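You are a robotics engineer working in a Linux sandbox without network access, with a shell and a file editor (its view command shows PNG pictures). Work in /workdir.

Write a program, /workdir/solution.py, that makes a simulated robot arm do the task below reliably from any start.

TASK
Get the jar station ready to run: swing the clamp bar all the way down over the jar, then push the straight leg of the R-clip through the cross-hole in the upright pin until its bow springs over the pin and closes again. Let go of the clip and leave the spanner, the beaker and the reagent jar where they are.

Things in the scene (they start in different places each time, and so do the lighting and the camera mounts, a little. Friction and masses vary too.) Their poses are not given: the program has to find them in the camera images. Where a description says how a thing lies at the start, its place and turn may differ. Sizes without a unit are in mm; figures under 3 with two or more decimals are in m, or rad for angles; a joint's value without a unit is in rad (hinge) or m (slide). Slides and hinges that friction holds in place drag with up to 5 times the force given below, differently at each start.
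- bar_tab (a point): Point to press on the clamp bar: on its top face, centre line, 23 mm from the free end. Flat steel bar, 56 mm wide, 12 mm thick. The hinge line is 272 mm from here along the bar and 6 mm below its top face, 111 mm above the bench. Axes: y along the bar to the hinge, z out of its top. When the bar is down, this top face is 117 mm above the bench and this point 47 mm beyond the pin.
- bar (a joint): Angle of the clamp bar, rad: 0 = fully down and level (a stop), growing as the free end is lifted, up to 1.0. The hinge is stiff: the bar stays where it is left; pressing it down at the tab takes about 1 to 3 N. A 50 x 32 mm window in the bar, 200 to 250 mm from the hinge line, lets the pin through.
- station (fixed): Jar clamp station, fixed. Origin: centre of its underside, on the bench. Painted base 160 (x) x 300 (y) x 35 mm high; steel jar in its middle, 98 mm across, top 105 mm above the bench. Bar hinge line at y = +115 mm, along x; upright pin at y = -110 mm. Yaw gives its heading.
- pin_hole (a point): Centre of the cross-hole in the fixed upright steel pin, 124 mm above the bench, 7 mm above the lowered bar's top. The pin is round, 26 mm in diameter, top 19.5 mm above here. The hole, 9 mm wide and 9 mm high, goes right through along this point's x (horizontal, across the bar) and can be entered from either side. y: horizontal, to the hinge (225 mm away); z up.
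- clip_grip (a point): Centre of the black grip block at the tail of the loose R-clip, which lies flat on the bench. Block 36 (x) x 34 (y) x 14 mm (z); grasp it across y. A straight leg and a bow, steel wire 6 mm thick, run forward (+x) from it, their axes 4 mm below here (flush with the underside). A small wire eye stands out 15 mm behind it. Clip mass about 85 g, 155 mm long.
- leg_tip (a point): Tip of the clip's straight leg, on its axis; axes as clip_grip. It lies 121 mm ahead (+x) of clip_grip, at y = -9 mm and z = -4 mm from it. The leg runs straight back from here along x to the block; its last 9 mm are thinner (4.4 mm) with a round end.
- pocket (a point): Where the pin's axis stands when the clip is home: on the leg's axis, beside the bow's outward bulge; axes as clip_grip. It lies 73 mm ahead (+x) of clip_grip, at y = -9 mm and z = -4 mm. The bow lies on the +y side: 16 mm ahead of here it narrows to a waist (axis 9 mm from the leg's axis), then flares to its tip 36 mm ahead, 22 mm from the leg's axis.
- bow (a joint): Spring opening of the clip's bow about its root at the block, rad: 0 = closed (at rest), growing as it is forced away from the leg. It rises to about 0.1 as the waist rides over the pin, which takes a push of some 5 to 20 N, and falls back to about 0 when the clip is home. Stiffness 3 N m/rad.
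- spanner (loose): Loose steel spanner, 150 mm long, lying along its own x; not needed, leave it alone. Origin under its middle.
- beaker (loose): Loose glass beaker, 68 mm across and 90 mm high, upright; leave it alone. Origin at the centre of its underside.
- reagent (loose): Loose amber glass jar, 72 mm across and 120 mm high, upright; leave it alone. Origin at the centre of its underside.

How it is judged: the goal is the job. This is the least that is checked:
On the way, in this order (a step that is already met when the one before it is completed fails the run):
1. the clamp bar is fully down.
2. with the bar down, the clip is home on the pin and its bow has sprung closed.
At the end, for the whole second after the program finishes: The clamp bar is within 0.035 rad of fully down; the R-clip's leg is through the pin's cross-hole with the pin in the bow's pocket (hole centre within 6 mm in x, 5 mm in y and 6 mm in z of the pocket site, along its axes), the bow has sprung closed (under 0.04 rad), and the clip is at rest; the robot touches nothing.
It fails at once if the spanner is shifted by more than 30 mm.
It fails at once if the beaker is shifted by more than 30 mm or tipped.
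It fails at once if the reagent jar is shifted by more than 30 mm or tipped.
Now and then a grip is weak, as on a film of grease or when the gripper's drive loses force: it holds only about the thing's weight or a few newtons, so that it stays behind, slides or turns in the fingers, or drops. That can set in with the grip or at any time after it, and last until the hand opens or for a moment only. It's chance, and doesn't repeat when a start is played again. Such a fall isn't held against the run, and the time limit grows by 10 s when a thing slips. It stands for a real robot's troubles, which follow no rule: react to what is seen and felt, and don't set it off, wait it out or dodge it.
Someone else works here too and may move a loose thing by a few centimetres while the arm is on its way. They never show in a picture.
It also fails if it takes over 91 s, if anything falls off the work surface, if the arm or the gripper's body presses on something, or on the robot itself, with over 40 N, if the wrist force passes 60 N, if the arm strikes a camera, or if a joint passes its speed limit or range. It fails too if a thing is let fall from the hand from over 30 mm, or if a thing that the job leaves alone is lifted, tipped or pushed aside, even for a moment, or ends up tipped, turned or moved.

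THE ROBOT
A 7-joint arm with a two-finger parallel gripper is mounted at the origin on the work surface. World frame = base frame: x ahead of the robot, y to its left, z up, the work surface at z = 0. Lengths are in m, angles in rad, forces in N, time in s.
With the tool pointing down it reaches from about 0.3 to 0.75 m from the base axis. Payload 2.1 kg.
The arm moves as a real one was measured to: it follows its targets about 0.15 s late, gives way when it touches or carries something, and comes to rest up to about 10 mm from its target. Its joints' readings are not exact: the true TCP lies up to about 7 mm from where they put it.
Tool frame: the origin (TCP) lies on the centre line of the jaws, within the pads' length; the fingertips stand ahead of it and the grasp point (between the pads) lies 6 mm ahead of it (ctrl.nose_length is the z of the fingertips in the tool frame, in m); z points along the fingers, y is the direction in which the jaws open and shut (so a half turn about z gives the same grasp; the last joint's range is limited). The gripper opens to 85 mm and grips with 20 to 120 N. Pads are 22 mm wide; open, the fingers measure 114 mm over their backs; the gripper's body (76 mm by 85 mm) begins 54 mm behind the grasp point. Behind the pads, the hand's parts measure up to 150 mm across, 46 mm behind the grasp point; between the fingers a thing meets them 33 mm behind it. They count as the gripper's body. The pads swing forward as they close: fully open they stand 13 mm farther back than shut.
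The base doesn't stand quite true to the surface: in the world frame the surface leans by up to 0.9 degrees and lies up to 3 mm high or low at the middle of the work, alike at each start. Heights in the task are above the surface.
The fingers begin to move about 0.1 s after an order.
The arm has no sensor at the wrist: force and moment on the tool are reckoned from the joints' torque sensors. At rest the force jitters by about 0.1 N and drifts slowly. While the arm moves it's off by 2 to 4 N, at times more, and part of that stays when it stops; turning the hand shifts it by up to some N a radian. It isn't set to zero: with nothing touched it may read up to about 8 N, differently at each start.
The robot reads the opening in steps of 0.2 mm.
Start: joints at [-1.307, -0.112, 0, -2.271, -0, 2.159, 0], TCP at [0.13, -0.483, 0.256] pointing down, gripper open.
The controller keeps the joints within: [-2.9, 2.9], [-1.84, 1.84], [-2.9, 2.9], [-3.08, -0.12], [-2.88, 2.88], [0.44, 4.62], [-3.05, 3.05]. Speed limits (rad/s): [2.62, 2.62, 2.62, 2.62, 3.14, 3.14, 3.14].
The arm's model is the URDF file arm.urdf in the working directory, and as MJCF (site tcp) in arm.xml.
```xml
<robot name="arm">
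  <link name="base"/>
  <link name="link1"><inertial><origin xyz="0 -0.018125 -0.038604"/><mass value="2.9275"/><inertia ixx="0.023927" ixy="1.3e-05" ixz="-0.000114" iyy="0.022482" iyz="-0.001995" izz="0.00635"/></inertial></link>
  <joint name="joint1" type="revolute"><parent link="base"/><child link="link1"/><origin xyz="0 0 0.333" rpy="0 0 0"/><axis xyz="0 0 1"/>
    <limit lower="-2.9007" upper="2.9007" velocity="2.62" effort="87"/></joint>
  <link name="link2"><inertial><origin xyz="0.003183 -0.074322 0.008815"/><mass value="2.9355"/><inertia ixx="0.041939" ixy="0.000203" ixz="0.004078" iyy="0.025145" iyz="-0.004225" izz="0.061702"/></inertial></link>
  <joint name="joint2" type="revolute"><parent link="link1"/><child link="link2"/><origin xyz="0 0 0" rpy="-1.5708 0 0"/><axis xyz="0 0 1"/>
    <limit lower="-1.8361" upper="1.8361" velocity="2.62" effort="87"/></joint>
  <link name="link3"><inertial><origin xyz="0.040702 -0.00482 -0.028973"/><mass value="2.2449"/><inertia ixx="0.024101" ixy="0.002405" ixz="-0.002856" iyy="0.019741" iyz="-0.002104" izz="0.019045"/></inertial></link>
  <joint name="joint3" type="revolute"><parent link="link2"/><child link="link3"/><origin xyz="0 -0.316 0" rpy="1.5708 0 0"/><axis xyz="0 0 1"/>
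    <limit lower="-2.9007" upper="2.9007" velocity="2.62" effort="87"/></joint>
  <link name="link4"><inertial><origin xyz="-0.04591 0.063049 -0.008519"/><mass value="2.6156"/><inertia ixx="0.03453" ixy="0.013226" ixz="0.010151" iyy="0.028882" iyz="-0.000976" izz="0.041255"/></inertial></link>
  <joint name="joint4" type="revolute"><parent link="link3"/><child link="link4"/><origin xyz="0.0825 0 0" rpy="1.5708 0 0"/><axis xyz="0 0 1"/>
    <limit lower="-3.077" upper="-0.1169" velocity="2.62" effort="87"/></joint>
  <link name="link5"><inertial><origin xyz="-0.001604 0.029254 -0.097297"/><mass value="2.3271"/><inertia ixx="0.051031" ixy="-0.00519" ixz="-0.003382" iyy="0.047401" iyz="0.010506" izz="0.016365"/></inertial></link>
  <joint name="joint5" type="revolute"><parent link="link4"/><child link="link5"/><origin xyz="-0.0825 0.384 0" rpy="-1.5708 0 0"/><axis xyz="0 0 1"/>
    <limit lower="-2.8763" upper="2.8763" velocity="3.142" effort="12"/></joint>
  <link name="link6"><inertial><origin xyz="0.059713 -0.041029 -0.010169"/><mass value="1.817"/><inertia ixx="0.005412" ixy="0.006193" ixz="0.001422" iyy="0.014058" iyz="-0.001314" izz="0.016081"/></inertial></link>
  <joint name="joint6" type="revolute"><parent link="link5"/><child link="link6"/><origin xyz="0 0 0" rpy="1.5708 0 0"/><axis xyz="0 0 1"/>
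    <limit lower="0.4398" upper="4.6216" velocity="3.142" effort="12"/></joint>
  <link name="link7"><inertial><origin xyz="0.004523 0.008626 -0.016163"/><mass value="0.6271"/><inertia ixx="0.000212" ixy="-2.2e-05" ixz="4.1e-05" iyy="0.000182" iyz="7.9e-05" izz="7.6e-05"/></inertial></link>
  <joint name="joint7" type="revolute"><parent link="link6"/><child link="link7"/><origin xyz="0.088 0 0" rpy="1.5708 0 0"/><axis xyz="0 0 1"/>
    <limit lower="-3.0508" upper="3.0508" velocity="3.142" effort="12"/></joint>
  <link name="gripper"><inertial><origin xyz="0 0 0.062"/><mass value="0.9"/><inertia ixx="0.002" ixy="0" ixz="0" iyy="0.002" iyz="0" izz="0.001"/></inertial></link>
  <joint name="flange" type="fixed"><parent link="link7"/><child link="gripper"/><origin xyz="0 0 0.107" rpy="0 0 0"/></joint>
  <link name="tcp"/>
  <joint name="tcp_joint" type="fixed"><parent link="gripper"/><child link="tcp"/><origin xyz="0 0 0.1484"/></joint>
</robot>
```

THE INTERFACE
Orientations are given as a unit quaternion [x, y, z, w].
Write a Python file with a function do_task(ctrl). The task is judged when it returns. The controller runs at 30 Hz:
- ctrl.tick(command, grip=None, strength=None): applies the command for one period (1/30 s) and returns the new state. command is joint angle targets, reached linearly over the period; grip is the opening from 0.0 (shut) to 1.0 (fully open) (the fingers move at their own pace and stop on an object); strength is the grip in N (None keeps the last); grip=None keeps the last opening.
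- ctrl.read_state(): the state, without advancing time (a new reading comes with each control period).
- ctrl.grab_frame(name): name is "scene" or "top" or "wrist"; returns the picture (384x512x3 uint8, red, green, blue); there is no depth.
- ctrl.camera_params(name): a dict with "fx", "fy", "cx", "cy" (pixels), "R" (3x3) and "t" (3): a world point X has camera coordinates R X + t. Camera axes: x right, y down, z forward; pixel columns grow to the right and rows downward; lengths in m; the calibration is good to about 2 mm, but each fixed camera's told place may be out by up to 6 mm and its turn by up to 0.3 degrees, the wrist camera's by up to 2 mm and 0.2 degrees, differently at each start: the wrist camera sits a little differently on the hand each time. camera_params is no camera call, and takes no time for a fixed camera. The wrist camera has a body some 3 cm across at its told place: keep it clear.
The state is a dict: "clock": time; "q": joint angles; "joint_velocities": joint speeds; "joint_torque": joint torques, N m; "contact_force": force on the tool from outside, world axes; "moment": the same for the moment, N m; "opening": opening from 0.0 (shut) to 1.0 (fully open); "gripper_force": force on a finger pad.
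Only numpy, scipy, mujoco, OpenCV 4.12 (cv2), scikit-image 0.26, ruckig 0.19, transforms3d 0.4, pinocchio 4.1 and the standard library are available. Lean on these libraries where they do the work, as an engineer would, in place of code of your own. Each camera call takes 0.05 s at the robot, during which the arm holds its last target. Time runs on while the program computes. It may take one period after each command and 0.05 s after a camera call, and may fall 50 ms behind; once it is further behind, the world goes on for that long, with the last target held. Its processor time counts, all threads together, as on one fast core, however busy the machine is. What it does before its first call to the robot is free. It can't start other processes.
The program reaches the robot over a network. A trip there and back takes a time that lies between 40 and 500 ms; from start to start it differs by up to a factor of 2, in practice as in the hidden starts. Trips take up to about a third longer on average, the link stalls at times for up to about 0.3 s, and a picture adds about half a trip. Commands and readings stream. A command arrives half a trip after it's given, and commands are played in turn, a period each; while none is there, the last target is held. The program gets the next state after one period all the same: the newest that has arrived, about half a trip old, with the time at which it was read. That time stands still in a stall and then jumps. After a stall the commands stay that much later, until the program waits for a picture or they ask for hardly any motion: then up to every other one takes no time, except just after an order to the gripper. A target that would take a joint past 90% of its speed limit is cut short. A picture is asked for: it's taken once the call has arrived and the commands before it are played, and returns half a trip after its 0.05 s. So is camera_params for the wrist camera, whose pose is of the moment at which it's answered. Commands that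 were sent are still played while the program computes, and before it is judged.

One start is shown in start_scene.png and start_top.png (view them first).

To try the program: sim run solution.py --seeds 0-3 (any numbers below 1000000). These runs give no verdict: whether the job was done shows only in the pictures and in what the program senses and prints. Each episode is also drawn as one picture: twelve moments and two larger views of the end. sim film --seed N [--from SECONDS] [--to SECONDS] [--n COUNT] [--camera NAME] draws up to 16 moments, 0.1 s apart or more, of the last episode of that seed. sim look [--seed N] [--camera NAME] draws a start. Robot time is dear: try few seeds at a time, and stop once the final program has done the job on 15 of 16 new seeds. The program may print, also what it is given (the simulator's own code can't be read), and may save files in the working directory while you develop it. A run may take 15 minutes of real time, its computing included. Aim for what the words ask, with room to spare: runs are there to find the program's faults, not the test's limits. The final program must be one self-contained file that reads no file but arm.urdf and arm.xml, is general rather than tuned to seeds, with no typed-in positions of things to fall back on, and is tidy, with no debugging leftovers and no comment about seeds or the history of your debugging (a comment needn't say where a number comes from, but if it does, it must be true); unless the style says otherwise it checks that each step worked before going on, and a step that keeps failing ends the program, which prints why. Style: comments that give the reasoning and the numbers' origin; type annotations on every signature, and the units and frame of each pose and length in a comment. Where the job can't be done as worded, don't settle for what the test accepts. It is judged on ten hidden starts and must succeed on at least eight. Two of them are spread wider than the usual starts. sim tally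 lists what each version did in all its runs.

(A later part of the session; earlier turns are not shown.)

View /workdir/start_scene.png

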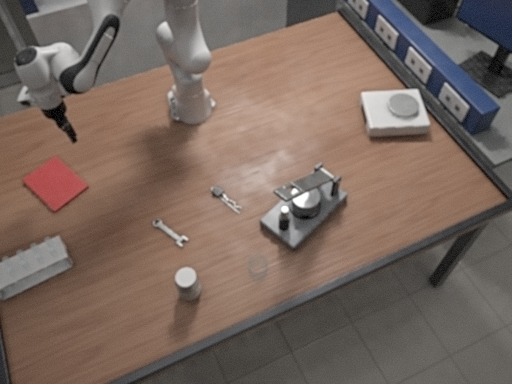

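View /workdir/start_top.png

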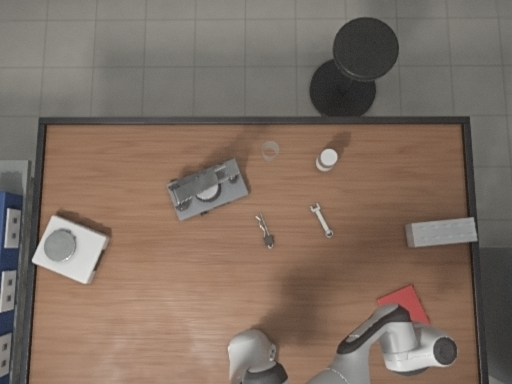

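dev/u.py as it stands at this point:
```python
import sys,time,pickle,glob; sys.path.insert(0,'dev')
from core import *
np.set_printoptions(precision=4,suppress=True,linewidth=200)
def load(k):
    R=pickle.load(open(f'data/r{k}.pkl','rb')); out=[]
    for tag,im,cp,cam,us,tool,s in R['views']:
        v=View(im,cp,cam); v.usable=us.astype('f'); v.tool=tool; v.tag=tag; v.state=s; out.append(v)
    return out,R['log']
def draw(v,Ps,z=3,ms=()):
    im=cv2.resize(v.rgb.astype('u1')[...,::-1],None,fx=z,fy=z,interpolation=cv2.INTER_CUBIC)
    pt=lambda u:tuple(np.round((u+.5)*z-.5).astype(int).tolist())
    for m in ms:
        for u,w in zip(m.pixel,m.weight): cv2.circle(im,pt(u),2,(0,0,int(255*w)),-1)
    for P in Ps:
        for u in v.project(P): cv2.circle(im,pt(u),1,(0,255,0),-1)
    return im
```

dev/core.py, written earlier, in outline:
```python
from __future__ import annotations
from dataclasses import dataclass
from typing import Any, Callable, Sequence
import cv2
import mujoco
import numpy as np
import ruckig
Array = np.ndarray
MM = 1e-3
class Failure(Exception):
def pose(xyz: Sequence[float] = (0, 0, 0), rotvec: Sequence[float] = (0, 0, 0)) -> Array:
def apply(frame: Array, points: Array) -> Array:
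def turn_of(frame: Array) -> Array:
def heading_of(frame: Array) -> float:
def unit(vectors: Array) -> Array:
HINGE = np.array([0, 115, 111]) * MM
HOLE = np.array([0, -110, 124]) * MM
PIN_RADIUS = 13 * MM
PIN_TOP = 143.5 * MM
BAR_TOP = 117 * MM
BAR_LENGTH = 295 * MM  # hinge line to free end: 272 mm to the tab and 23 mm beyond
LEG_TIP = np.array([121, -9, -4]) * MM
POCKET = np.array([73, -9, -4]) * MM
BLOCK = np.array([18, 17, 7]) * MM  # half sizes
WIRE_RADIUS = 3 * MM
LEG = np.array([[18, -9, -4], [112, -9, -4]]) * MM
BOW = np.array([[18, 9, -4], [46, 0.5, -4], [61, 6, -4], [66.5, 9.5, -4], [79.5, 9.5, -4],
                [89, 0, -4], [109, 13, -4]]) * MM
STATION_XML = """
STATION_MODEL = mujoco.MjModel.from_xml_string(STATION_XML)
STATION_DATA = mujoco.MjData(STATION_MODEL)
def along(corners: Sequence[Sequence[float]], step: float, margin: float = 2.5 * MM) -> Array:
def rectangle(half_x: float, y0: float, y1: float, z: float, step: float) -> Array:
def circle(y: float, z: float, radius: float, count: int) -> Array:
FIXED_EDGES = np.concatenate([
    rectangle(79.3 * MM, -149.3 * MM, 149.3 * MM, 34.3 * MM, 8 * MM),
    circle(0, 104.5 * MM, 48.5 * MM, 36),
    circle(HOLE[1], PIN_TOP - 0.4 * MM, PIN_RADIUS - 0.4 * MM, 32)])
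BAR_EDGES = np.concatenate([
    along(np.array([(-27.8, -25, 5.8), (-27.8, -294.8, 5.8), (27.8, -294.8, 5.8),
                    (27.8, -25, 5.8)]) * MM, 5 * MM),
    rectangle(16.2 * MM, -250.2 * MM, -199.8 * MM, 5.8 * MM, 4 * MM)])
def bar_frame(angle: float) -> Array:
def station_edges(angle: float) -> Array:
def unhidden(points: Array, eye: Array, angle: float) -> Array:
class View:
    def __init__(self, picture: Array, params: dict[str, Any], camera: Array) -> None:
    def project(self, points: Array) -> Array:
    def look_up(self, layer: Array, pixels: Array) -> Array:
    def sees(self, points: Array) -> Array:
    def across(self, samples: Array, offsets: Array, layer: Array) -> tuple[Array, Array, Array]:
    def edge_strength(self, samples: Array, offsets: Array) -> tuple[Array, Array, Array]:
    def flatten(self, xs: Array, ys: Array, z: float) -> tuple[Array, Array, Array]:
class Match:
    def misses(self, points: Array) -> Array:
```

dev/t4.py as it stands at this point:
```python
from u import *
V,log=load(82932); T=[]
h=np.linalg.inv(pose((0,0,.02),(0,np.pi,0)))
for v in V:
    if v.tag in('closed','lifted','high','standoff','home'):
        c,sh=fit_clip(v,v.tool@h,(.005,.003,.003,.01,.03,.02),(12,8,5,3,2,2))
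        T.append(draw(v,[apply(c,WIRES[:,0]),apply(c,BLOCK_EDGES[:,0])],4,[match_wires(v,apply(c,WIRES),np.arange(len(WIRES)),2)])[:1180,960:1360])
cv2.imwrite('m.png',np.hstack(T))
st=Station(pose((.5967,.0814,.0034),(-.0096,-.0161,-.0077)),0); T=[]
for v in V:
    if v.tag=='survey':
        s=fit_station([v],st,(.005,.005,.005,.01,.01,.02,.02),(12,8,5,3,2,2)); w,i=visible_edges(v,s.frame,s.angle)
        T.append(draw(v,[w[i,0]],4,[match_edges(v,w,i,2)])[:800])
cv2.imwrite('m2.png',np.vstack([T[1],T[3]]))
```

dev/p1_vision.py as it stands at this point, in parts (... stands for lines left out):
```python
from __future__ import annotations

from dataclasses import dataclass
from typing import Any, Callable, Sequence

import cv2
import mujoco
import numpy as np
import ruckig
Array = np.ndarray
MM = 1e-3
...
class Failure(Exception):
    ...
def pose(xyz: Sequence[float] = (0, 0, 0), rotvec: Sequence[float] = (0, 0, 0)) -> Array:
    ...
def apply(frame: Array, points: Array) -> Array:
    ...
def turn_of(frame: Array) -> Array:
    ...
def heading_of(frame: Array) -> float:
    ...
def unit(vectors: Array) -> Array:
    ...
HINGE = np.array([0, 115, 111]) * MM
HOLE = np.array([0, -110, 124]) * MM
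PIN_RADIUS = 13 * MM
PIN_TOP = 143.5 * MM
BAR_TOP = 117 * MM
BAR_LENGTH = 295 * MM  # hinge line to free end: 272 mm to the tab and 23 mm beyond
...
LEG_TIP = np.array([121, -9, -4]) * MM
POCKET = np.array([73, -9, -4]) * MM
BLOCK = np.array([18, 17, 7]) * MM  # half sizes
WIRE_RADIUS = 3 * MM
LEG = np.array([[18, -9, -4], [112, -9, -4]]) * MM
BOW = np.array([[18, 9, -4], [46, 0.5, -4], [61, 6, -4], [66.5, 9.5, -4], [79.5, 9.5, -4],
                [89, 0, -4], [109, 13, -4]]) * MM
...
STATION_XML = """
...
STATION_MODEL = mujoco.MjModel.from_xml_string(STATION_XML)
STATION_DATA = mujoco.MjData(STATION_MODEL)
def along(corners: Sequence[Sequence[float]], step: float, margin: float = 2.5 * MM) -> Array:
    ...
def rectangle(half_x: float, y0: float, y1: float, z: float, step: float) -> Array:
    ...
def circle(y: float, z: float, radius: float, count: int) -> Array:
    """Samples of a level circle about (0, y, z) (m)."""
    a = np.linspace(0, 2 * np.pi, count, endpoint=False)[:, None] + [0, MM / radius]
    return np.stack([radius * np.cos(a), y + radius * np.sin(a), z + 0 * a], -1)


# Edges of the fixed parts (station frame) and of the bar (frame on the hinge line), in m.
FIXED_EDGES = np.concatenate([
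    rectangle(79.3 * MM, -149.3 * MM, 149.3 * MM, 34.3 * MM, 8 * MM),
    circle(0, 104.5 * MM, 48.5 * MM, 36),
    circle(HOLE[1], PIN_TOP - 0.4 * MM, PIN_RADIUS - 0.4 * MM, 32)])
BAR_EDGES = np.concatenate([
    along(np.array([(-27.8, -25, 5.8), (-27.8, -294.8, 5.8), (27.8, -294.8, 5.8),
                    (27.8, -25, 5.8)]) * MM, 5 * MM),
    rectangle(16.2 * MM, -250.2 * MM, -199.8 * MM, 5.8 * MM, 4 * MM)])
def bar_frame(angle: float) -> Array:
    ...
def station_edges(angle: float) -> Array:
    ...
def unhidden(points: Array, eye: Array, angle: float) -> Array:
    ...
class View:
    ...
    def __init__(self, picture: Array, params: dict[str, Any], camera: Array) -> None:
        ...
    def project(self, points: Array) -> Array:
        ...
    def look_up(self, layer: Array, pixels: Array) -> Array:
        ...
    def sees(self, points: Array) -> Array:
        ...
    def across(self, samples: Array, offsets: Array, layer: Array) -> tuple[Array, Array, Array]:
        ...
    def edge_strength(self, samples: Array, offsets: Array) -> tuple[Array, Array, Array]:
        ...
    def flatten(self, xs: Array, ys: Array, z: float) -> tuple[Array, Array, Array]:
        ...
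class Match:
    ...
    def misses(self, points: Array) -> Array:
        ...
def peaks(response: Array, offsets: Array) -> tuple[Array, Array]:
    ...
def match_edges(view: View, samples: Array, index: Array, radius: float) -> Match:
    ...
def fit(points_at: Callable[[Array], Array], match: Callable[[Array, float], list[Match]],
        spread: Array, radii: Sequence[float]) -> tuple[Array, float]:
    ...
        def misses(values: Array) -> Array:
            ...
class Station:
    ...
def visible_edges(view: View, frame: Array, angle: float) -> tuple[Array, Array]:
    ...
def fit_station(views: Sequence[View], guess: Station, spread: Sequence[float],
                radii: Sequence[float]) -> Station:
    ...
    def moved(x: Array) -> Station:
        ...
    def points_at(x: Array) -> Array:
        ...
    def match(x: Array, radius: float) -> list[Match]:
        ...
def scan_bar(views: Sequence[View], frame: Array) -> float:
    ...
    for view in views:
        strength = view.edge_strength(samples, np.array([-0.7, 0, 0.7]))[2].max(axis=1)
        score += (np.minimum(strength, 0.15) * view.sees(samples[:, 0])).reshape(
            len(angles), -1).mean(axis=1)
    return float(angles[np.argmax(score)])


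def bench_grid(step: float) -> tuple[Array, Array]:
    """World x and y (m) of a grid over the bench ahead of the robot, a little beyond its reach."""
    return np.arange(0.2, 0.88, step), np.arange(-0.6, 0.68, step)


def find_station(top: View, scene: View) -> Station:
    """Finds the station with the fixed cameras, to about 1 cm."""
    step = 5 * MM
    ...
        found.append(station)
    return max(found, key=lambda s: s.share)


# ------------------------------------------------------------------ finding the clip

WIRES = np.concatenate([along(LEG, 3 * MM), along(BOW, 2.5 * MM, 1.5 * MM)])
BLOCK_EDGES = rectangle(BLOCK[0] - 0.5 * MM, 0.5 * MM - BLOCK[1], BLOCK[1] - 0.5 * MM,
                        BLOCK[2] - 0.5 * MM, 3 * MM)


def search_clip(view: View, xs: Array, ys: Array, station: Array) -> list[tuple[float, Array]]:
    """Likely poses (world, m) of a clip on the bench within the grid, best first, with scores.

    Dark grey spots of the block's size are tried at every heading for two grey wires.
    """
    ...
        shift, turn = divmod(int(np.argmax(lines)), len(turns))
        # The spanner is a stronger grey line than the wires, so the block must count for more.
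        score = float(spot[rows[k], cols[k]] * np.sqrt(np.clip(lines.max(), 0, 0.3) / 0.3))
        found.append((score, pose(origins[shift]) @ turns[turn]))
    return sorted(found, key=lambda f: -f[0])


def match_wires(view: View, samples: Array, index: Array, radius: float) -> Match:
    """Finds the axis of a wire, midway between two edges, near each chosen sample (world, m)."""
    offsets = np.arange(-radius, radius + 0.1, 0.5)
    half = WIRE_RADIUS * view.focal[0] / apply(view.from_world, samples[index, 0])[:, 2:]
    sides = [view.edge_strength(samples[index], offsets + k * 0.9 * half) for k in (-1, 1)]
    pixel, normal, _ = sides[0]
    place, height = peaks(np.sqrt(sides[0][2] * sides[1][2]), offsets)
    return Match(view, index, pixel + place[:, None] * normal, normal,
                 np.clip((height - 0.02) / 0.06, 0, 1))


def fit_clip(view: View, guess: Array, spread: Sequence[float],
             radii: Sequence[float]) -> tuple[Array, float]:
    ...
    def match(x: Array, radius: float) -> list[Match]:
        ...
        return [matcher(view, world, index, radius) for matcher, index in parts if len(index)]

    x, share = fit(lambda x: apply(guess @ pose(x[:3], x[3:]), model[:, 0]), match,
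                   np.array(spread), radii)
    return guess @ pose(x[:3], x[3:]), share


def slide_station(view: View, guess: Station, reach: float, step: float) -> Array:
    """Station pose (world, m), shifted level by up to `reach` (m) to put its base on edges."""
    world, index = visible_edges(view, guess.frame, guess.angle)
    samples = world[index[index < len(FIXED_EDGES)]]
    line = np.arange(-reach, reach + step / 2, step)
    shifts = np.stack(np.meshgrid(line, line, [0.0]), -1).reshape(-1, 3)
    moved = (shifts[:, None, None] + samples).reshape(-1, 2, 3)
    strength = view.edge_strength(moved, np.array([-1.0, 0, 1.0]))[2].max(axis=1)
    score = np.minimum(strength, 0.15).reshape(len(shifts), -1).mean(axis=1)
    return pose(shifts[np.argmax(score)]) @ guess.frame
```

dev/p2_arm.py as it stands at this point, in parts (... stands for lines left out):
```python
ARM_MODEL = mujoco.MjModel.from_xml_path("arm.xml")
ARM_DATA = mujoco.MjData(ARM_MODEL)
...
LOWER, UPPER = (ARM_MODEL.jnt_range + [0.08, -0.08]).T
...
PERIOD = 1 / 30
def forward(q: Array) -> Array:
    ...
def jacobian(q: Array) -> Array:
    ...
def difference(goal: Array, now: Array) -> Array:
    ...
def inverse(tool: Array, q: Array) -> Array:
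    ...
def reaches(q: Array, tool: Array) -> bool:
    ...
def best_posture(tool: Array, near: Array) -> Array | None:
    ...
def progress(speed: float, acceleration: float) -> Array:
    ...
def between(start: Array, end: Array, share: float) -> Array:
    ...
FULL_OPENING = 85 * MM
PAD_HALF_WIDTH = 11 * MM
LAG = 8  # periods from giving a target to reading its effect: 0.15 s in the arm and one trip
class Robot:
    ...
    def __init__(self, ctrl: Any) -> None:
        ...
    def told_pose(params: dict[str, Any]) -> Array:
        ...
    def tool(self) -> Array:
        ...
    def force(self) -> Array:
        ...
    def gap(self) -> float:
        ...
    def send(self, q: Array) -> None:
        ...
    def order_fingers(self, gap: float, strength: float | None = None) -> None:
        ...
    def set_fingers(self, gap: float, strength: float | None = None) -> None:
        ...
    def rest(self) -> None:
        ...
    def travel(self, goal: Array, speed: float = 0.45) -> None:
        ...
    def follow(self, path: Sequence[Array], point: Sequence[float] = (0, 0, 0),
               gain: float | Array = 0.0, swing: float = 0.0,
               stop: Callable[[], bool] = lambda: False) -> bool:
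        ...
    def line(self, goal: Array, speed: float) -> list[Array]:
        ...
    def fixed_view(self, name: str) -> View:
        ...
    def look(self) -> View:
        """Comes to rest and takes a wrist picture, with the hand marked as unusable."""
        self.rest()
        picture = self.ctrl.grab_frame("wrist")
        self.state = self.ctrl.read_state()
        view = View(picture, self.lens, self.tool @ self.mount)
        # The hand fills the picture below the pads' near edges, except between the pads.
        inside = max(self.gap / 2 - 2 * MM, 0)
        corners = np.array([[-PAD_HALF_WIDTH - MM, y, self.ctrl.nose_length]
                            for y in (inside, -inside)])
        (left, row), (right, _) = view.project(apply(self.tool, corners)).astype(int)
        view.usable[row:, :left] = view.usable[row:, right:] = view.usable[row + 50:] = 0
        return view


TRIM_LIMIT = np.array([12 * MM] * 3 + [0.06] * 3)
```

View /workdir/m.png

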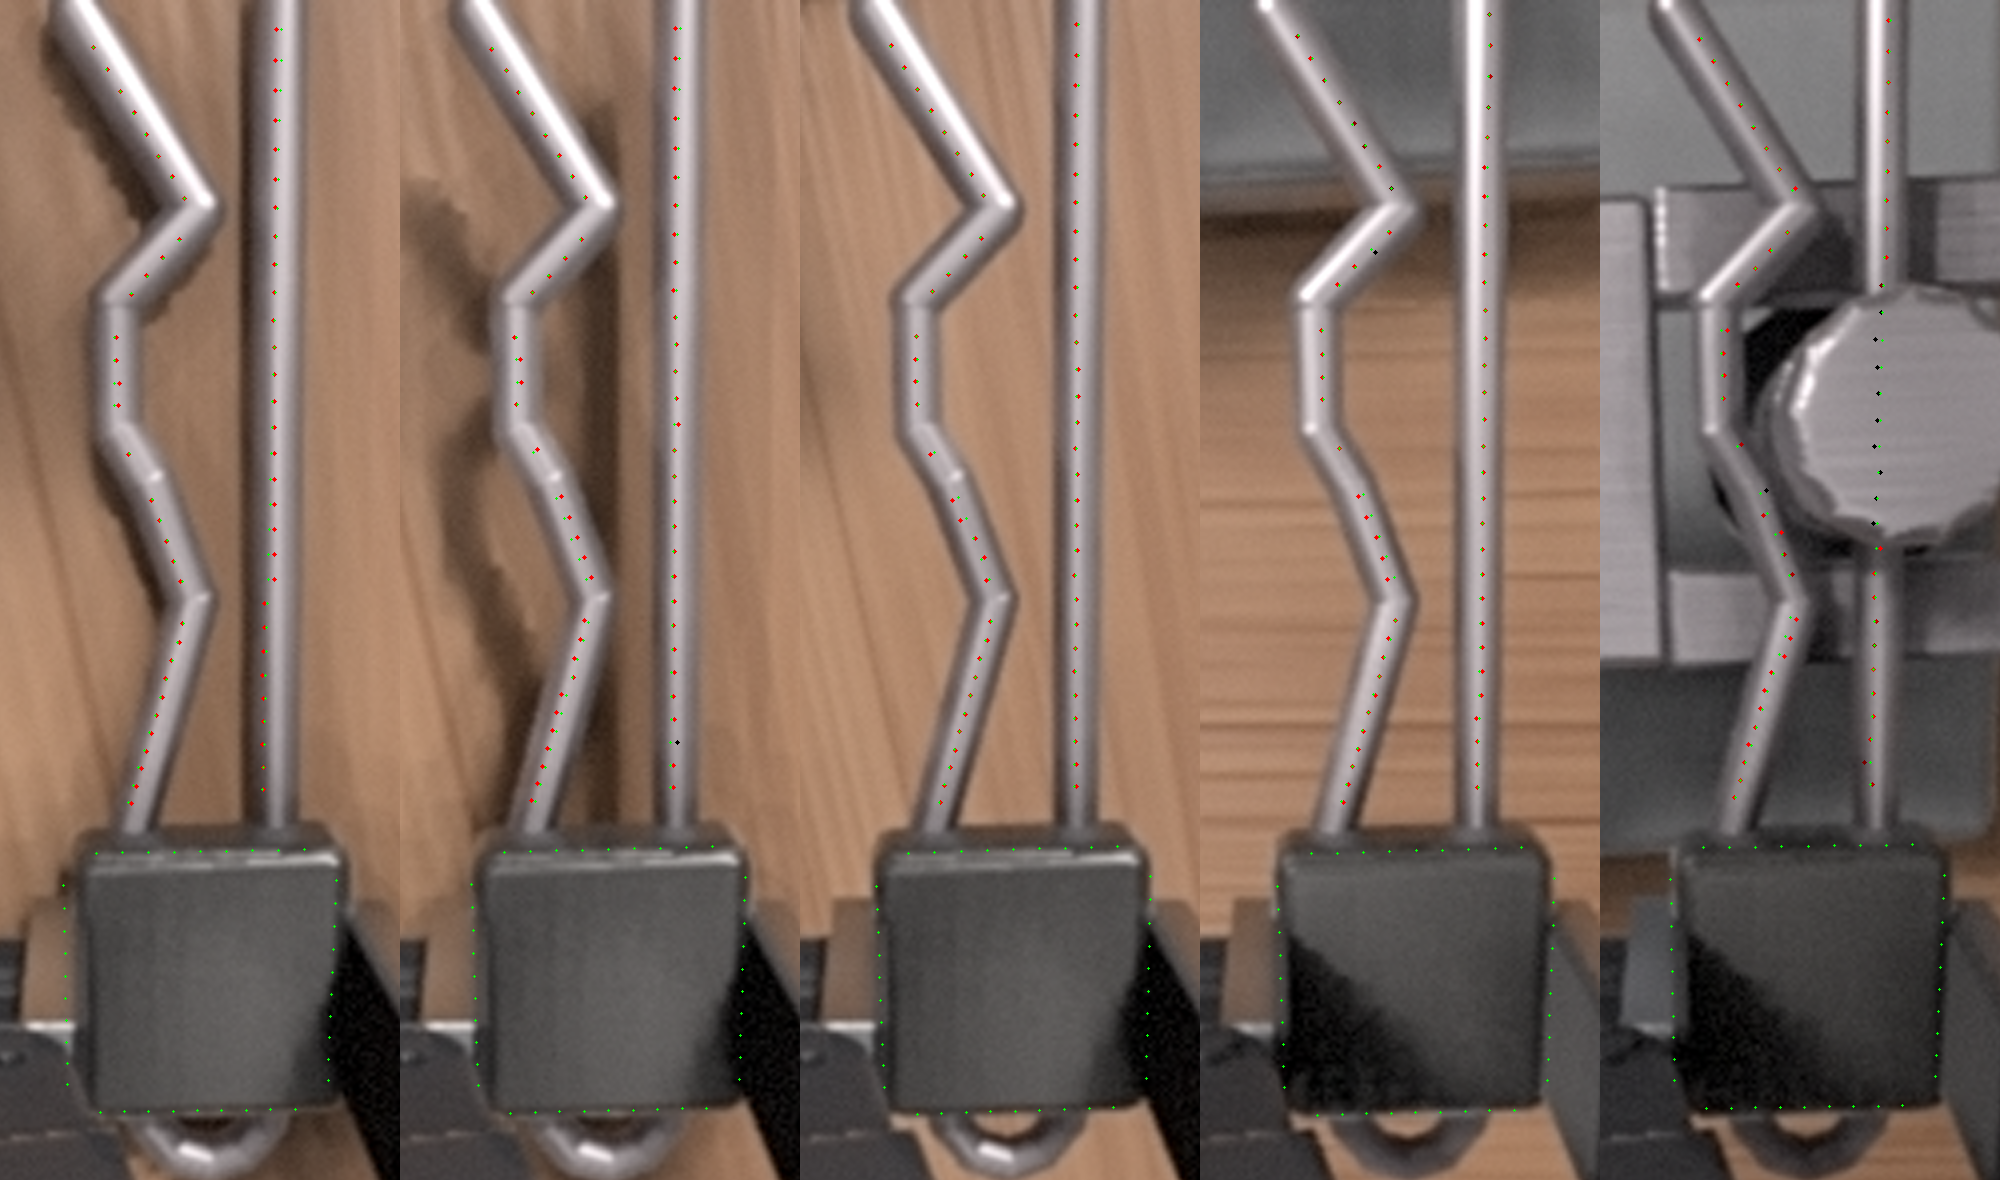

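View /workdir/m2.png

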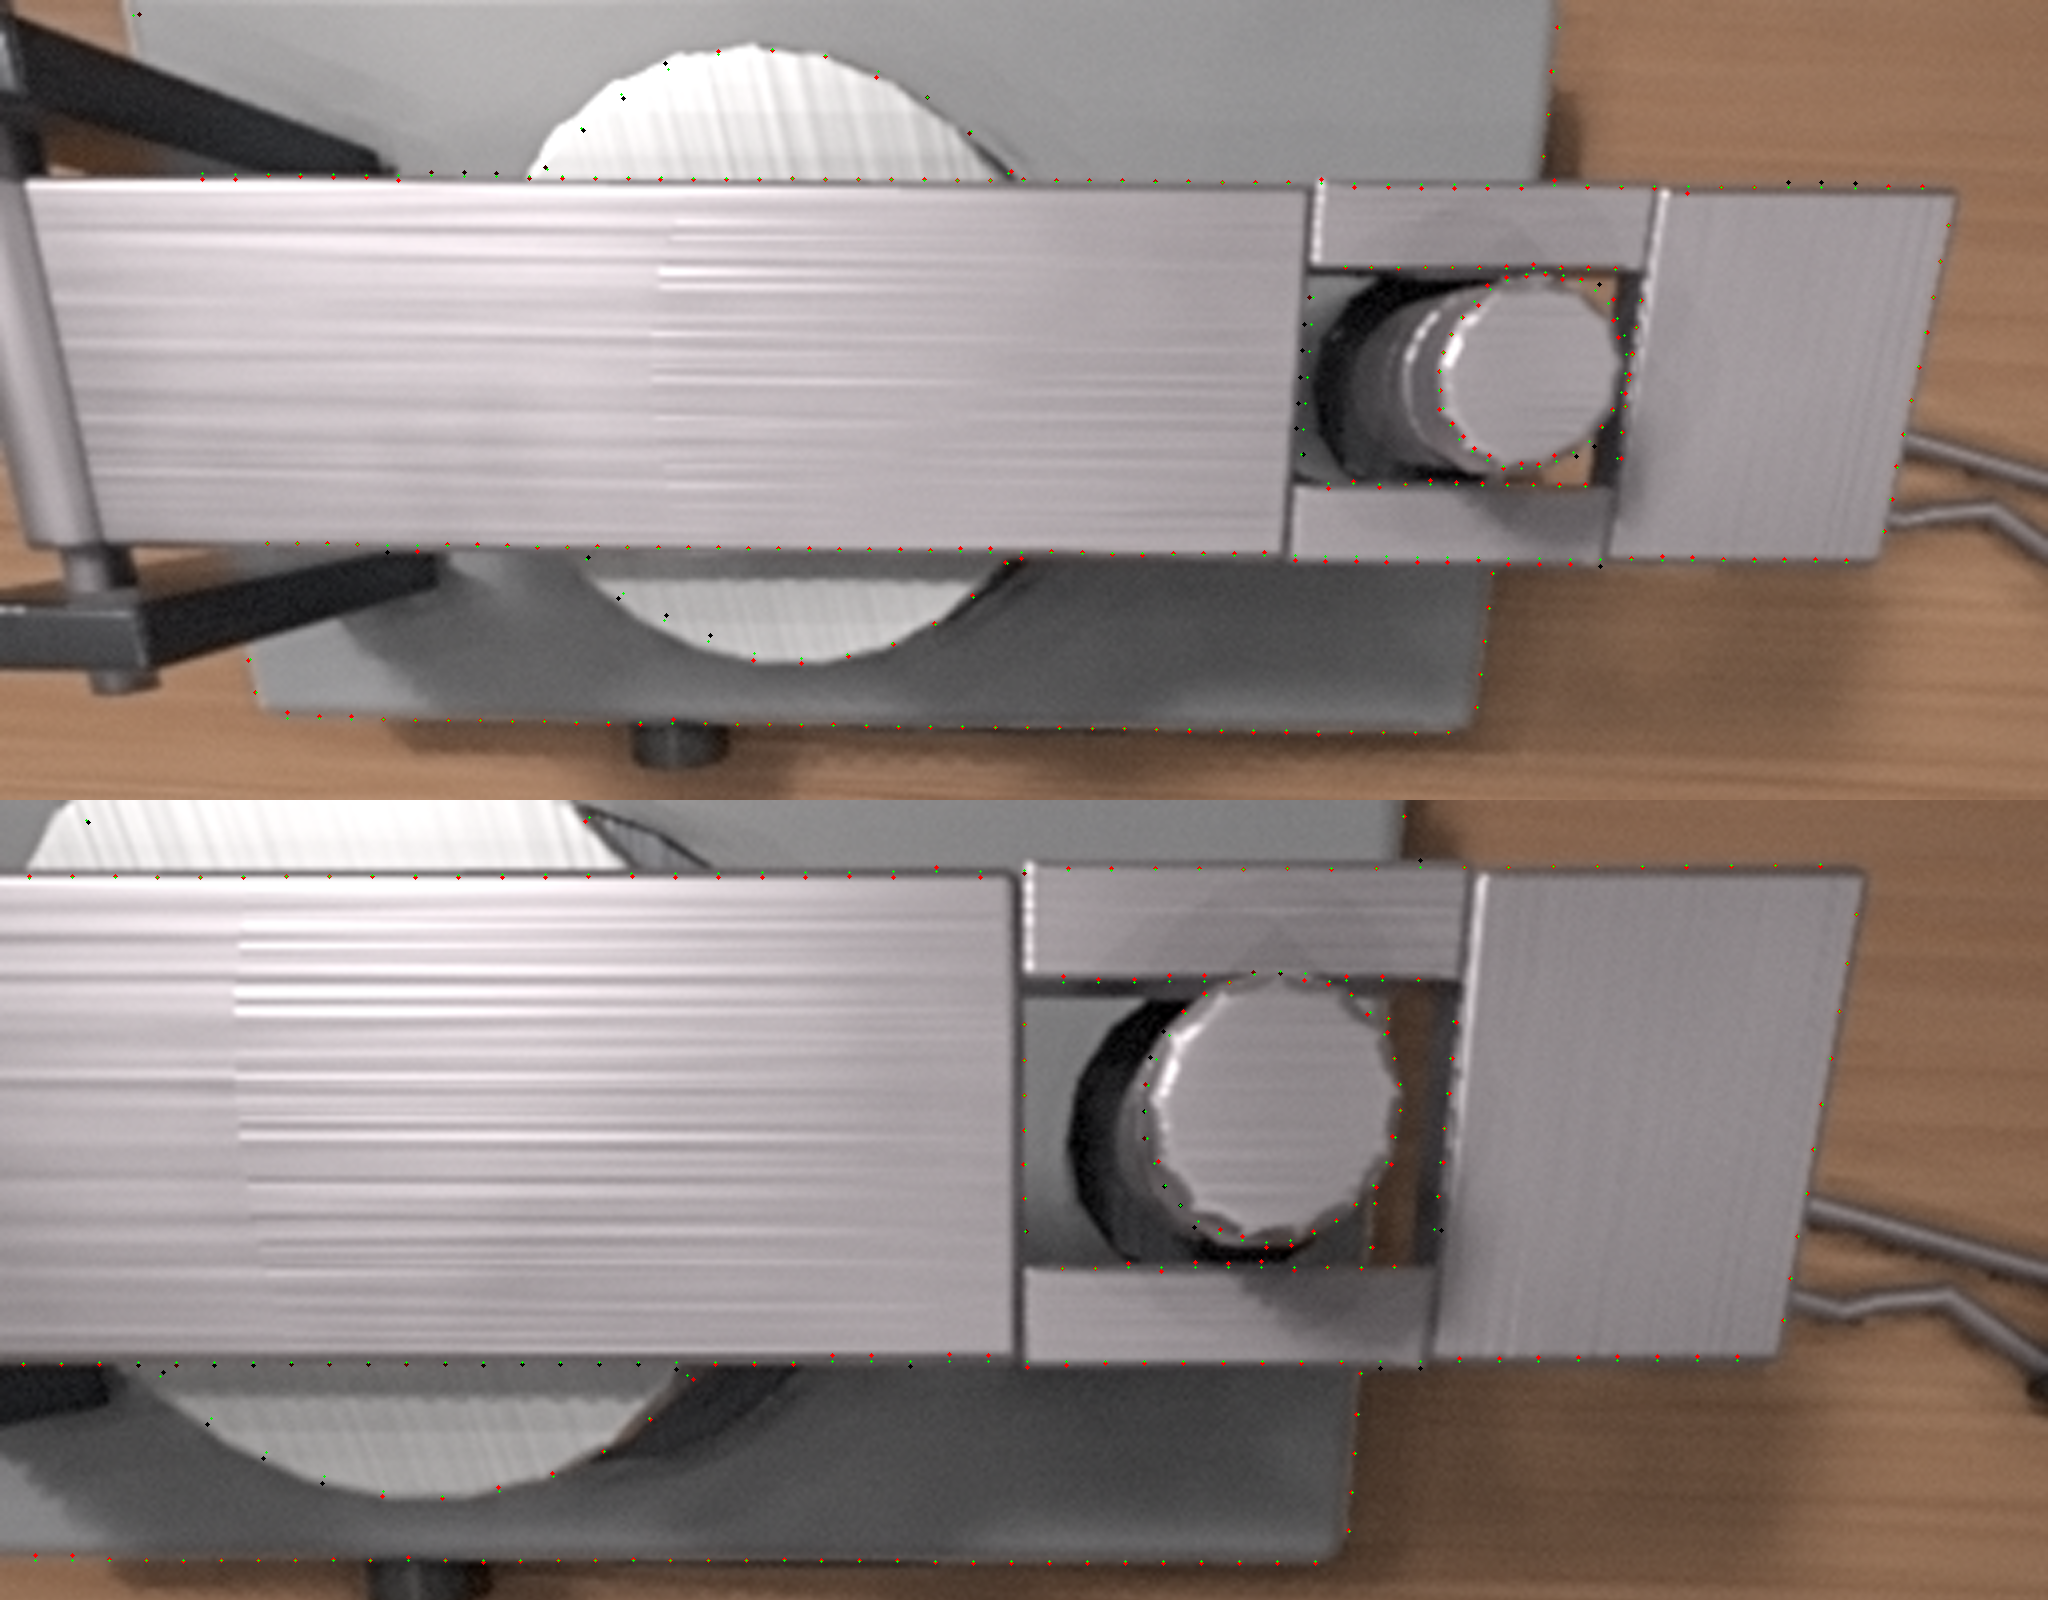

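```bash
cd /workdir; cat > dev/t5.py <<'E'
from u import *
import core
V,log=load(82932)
K1=[0.]
def project(self,points):
    l=apply(self.from_world,points); n=l[...,:2]/np.maximum(l[...,2:],.01); r2=np.minimum((n*n).sum(-1,keepdims=True),1.5)
    return n*(1+K1[0]*r2)*self.focal+self.centre
View.project=project
st=Station(pose((.5967,.0814,.0034),(-.0096,-.0161,-.0077)),0)
for jy in (0,.004):
  core.FIXED_EDGES=np.concatenate([rectangle(79.3*MM,-149.3*MM,149.3*MM,34.3*MM,8*MM),circle(jy,104.5*MM,48.5*MM,36 ),circle(HOLE[1],PIN_TOP-0.4*MM,PIN_RADIUS-0.4*MM,32)])
  for k in (0.02,0,-.02,-.04,-.06,-.08):
    K1[0]=k; o=[];H=[]
    for v in V:
        if v.tag in('survey','hover'):
            st.angle=.49 if v.tag=='hover' else 0
            s=fit_station([v],st,(.005,.005,.005,.01,.01,.02,.02),(12,8,5,3,2,2,2)); w,i=visible_edges(v,s.frame,s.angle); m=match_edges(v,w,i,3); e=m.misses(w[:,0])
            o.append(np.average(np.minimum(np.abs(e),1.5),weights=m.weight)); H.append(1e3*apply(s.frame,HOLE))
    print(jy,k,np.round(o,2),np.round(H,1).T.tolist())
E
python dev/t5.py
```

```text
0 0.02 [0.47 0.58 0.62 0.65 0.72] [[593.9, 592.6, 591.4, 593.2, 591.8], [-27.7, -24.9, -27.4, -26.8, -24.8], [126.4, 125.4, 120.3, 124.3, 126.2]]
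0 0 [0.43 0.58 0.58 0.61 0.66] [[593.8, 592.9, 591.8, 593.2, 592.1], [-27.7, -24.9, -26.4, -26.6, -24.9], [129.5, 127.1, 124.7, 126.7, 126.3]]
0 -0.02 [0.51 0.6  0.6  0.59 0.71] [[594.0, 593.0, 591.6, 593.2, 592.3], [-27.5, -24.9, -25.9, -26.3, -24.9], [132.2, 128.7, 126.8, 129.6, 128.5]]
0 -0.04 [0.53 0.64 0.68 0.64 0.75] [[594.2, 593.4, 591.9, 593.3, 592.6], [-28.0, -24.8, -25.7, -26.2, -24.9], [135.9, 129.7, 128.7, 132.1, 129.1]]
0 -0.06 [0.57 0.66 0.72 0.7  0.74] [[594.5, 593.4, 592.4, 593.4, 592.7], [-27.8, -25.1, -25.7, -26.1, -24.8], [137.9, 131.7, 130.4, 133.4, 129.4]]
0 -0.08 [0.63 0.77 0.71 0.74 0.73] [[594.4, 593.9, 592.5, 593.5, 593.5], [-28.0, -24.8, -25.2, -25.7, -25.0], [137.8, 131.6, 133.2, 134.9, 128.1]]
0.004 0.02 [0.48 0.56 0.63 0.63 0.63] [[593.8, 592.6, 591.4, 593.2, 591.9], [-28.5, -25.0, -26.7, -27.0, -25.9], [125.7, 124.9, 123.5, 123.9, 123.6]]
0.004 0 [0.46 0.56 0.59 0.58 0.63] [[593.8, 592.7, 591.8, 593.3, 592.0], [-27.9, -25.0, -26.4, -26.8, -24.9], [129.3, 126.6, 124.9, 126.0, 126.4]]
0.004 -0.02 [0.53 0.6  0.61 0.57 0.74] [[594.1, 593.0, 591.7, 593.3, 592.3], [-27.5, -25.0, -26.1, -26.5, -24.9], [132.0, 128.0, 126.6, 128.8, 128.0]]
0.004 -0.04 [0.54 0.65 0.67 0.64 0.72] [[594.2, 593.3, 592.0, 593.3, 592.8], [-27.7, -25.0, -26.0, -26.1, -25.0], [136.1, 129.9, 127.9, 131.3, 128.5]]
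0.004 -0.06 [0.56 0.7  0.71 0.67 0.72] [[594.6, 593.5, 592.3, 593.3, 592.8], [-27.7, -25.0, -25.9, -26.1, -24.9], [138.1, 131.2, 129.5, 134.4, 129.2]]
0.004 -0.08 [0.63 0.76 0.77 0.71 0.76] [[594.5, 594.4, 592.5, 593.3, 593.2], [-27.7, -24.4, -26.2, -26.0, -25.0], [138.5, 131.2, 131.2, 136.4, 129.6]]
```

```bash
cd /workdir; python - <<'E'
s=open('dev/p1_vision.py').read()
a=s.index('def match_wires'); b=s.index('def slide_station')
slide=s[b:]
s=s[:a]+'''def wire_response(view: View, samples: Array, offsets: Array) -> tuple[Array, Array, Array]:
    """As `View.across`, with how much each place looks like the axis of the clip's wire.

    Over wood the wire is a grey band, which highlights don't shift. Over the grey station only
    its two edges show, so they count too, but for less.
    """
    half = WIRE_RADIUS * view.focal[0] / apply(view.from_world, samples[:, 0])[:, 2:]
    taps = np.array([-1.5, -1.05, -0.6, 0, 0.6, 1.05, 1.5])
    grid = (offsets[:, None] + half[:, :, None] * taps).reshape(len(samples), -1)
    pixel, normal, values = view.across(samples, grid, view.contrast)
    light, orange = np.moveaxis(values.reshape(len(samples), len(offsets), len(taps), 2), 3, 0)
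    band = np.maximum(orange @ [0.5, 0, -0.4, -0.2, -0.4, 0, 0.5], 0)
    band *= np.minimum(orange[..., 0], orange[..., -1]) > 0.5 * np.maximum(orange[..., 0],
                                                                            orange[..., -1])
    left, right = np.abs(light[..., 1] - light[..., 2]), np.abs(light[..., 5] - light[..., 4])
    return pixel, normal, band + 0.5 * np.sqrt(left * right) * np.clip(1 - band / 0.15, 0, 1)


def match_wires(view: View, samples: Array, index: Array, radius: float) -> Match:
    """Finds the wire's axis within `radius` px of each chosen sample (world, m)."""
    offsets = np.arange(-radius, radius + 0.1, 0.5)
    pixel, normal, response = wire_response(view, samples[index], offsets)
    place, height = peaks(response, offsets)
    return Match(view, index, pixel + place[:, None] * normal, normal,
                 np.clip((height - 0.02) / 0.15, 0, 1))


def block_outline(eye: Array) -> Array:
    """Samples of the block's outline as seen from `eye` (both in the clip frame, m)."""
    x, y, z = BLOCK - 0.4 * MM  # its edges are rounded
    near = np.sign(eye[2]) * z
    front, back, left, right = (-near if side_shows else near for side_shows in
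                                (eye[0] > x, eye[0] < -x, eye[1] > y, eye[1] < -y))
    sides = ([(x, -y, front), (x, y, front)], [(-x, -y, back), (-x, y, back)],
             [(-x, y, left), (x, y, left)], [(-x, -y, right), (x, -y, right)])
    return np.concatenate([along(side, 2.5 * MM) for side in sides])


def fit_clip(view: View, guess: Array, spread: Sequence[float],
             radii: Sequence[float] = (5, 4, 3, 3)) -> tuple[Array, float]:
    """Refines a clip pose (world, m) and gives the share of its outline that is confirmed.

    `spread` is the doubt in its shift (m) and turn (rad) along its own axes.
    """
    model = np.concatenate([WIRES, block_outline(apply(np.linalg.inv(guess), view.camera[:3, 3]))])

    def match(x: Array, radius: float) -> list[Match]:
        world = apply(guess @ pose(x[:3], x[3:]), model)
        seen = np.flatnonzero(view.sees(world[:, 0]))
        parts = ((match_wires, seen[seen < len(WIRES)]), (match_edges, seen[seen >= len(WIRES)]))
        return [matcher(view, world, index, radius) for matcher, index in parts if len(index)]

    x, share = fit(lambda x: apply(guess @ pose(x[:3], x[3:]), model[:, 0]), match,
                   np.array(spread), radii)
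    return guess @ pose(x[:3], x[3:]), share


def best_clip(view: View, guesses: Sequence[Array]) -> Array:
    """The one of several clip poses (world, m) whose wires the picture shows best."""
    stack, wires = np.array(guesses), WIRES[::2]
    world = np.einsum("gij,nkj->gnki", stack[:, :3, :3], wires) + stack[:, None, None, :3, 3]
    scores = []
    for part in np.array_split(world, 1 + len(world) // 500):  # OpenCV's limit on a map's rows
        samples = part.reshape(-1, 2, 3)
        response = wire_response(view, samples, np.zeros(1))[2][:, 0] * view.sees(samples[:, 0])
        scores.append(np.sqrt(response).reshape(len(part), -1).mean(axis=1))
    return stack[np.argmax(np.concatenate(scores))]


def around(frame: Array, pivot: Sequence[float] = (0, 0, 0), **ranges: Array) -> list[Array]:
    """Poses near `frame` for all mixes of x, y, z (m) and pitch, yaw (rad) about its `pivot`."""
    axes = [ranges.get(name, [0.0]) for name in ("x", "y", "z", "pitch", "yaw")]
    there, back = frame @ pose(pivot), pose(-np.array(pivot))
    return [there @ pose((x, y, z), (0, pitch, yaw)) @ back
            for x, y, z, pitch, yaw in itertools.product(*axes)]
'''
s=s.replace('''BLOCK_EDGES = rectangle(BLOCK[0] - 0.5 * MM, 0.5 * MM - BLOCK[1], BLOCK[1] - 0.5 * MM,
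                        BLOCK[2] - 0.5 * MM, 3 * MM)
''','')
s=s.replace('def bench_grid',slide+'\n\ndef bench_grid').replace('from dataclasses','import itertools\nfrom collections import deque\nfrom dataclasses')
s=s.replace("    circle(0, 104.5 * MM, 48.5 * MM, 36),\n","")
open('dev/p1_vision.py','w').write(s)
s=open('dev/p2_arm.py').read()
s=s.replace("view.usable[row + 50:] = 0","view.usable[row + 80:] = 0")
open('dev/p2_arm.py','w').write(s)
E
cat dev/p1_vision.py dev/p2_arm.py > dev/core.py
cat > dev/t4.py <<'E'
from u import *
V,log=load(82932); T=[]
h=np.linalg.inv(pose((0,0,.02),(0,np.pi,0)))
for v in V:
    if v.tag in('closed','lifted','high','standoff','entered','home'):
        v.usable[265:295]=v.usable[260]; t0=time.time()
        g=best_clip(v,around(v.tool@h,x=np.arange(-6,7,2)*MM,y=np.arange(-3,4,1.5)*MM,yaw=np.arange(-.06,.061,.015)))
        c,sh=fit_clip(v,g,(.005,.003,.003,.01,.03,.02)); H=np.linalg.inv(v.tool)@c
        print(v.tag,1e3*H[:3,3],turn_of(pose(rotvec=(0,np.pi,0))@H),1e3*apply(H,LEG_TIP),sh,time.time()-t0)
        B=apply(c,block_outline(apply(np.linalg.inv(c),v.camera[:3,3])))
        T.append(draw(v,[apply(c,WIRES[:,0]),B[:,0]],4,[match_wires(v,apply(c,WIRES),np.arange(len(WIRES)),3),match_edges(v,B,np.arange(len(B)),3)])[:1180,990:1330])
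cv2.imwrite('m.png',np.hstack(T))
E
python dev/t4.py
```

View /workdir/m.png

```text
closed [-1.3629 -0.812  18.7734] [-0.0007 -0.0284  0.0388] [-122.6855   -5.1154   19.3263] 0.8170731707317073 0.07907724380493164
lifted [-1.9367 -0.6653 18.6279] [-0.0004 -0.0046  0.0376] [-123.2066   -5.1119   22.0681] 0.8795180722891566 0.11135435104370117
high [-1.9661 -0.6801 19.3701] [-0.0008 -0.0188  0.0381] [-123.2748   -5.0691   21.0848] 0.891566265060241 0.09980964660644531
standoff [-2.485  -0.6792 19.4475] [-0.0003 -0.0135  0.0376] [-123.7807   -5.1232   21.8124] 0.8192771084337349 0.1366424560546875
entered [-2.5537 -0.2695 19.474 ] [-0.0001  0.0029  0.0244] [-123.7246   -6.321    23.8296] 0.8674698795180723 0.10831761360168457
home [ 0.8655  1.2723 20.3547] [-0.0004  0.0166  0.0023] [-120.0718   -7.4538   26.3565] 0.6428571428571429 0.07340741157531738
```

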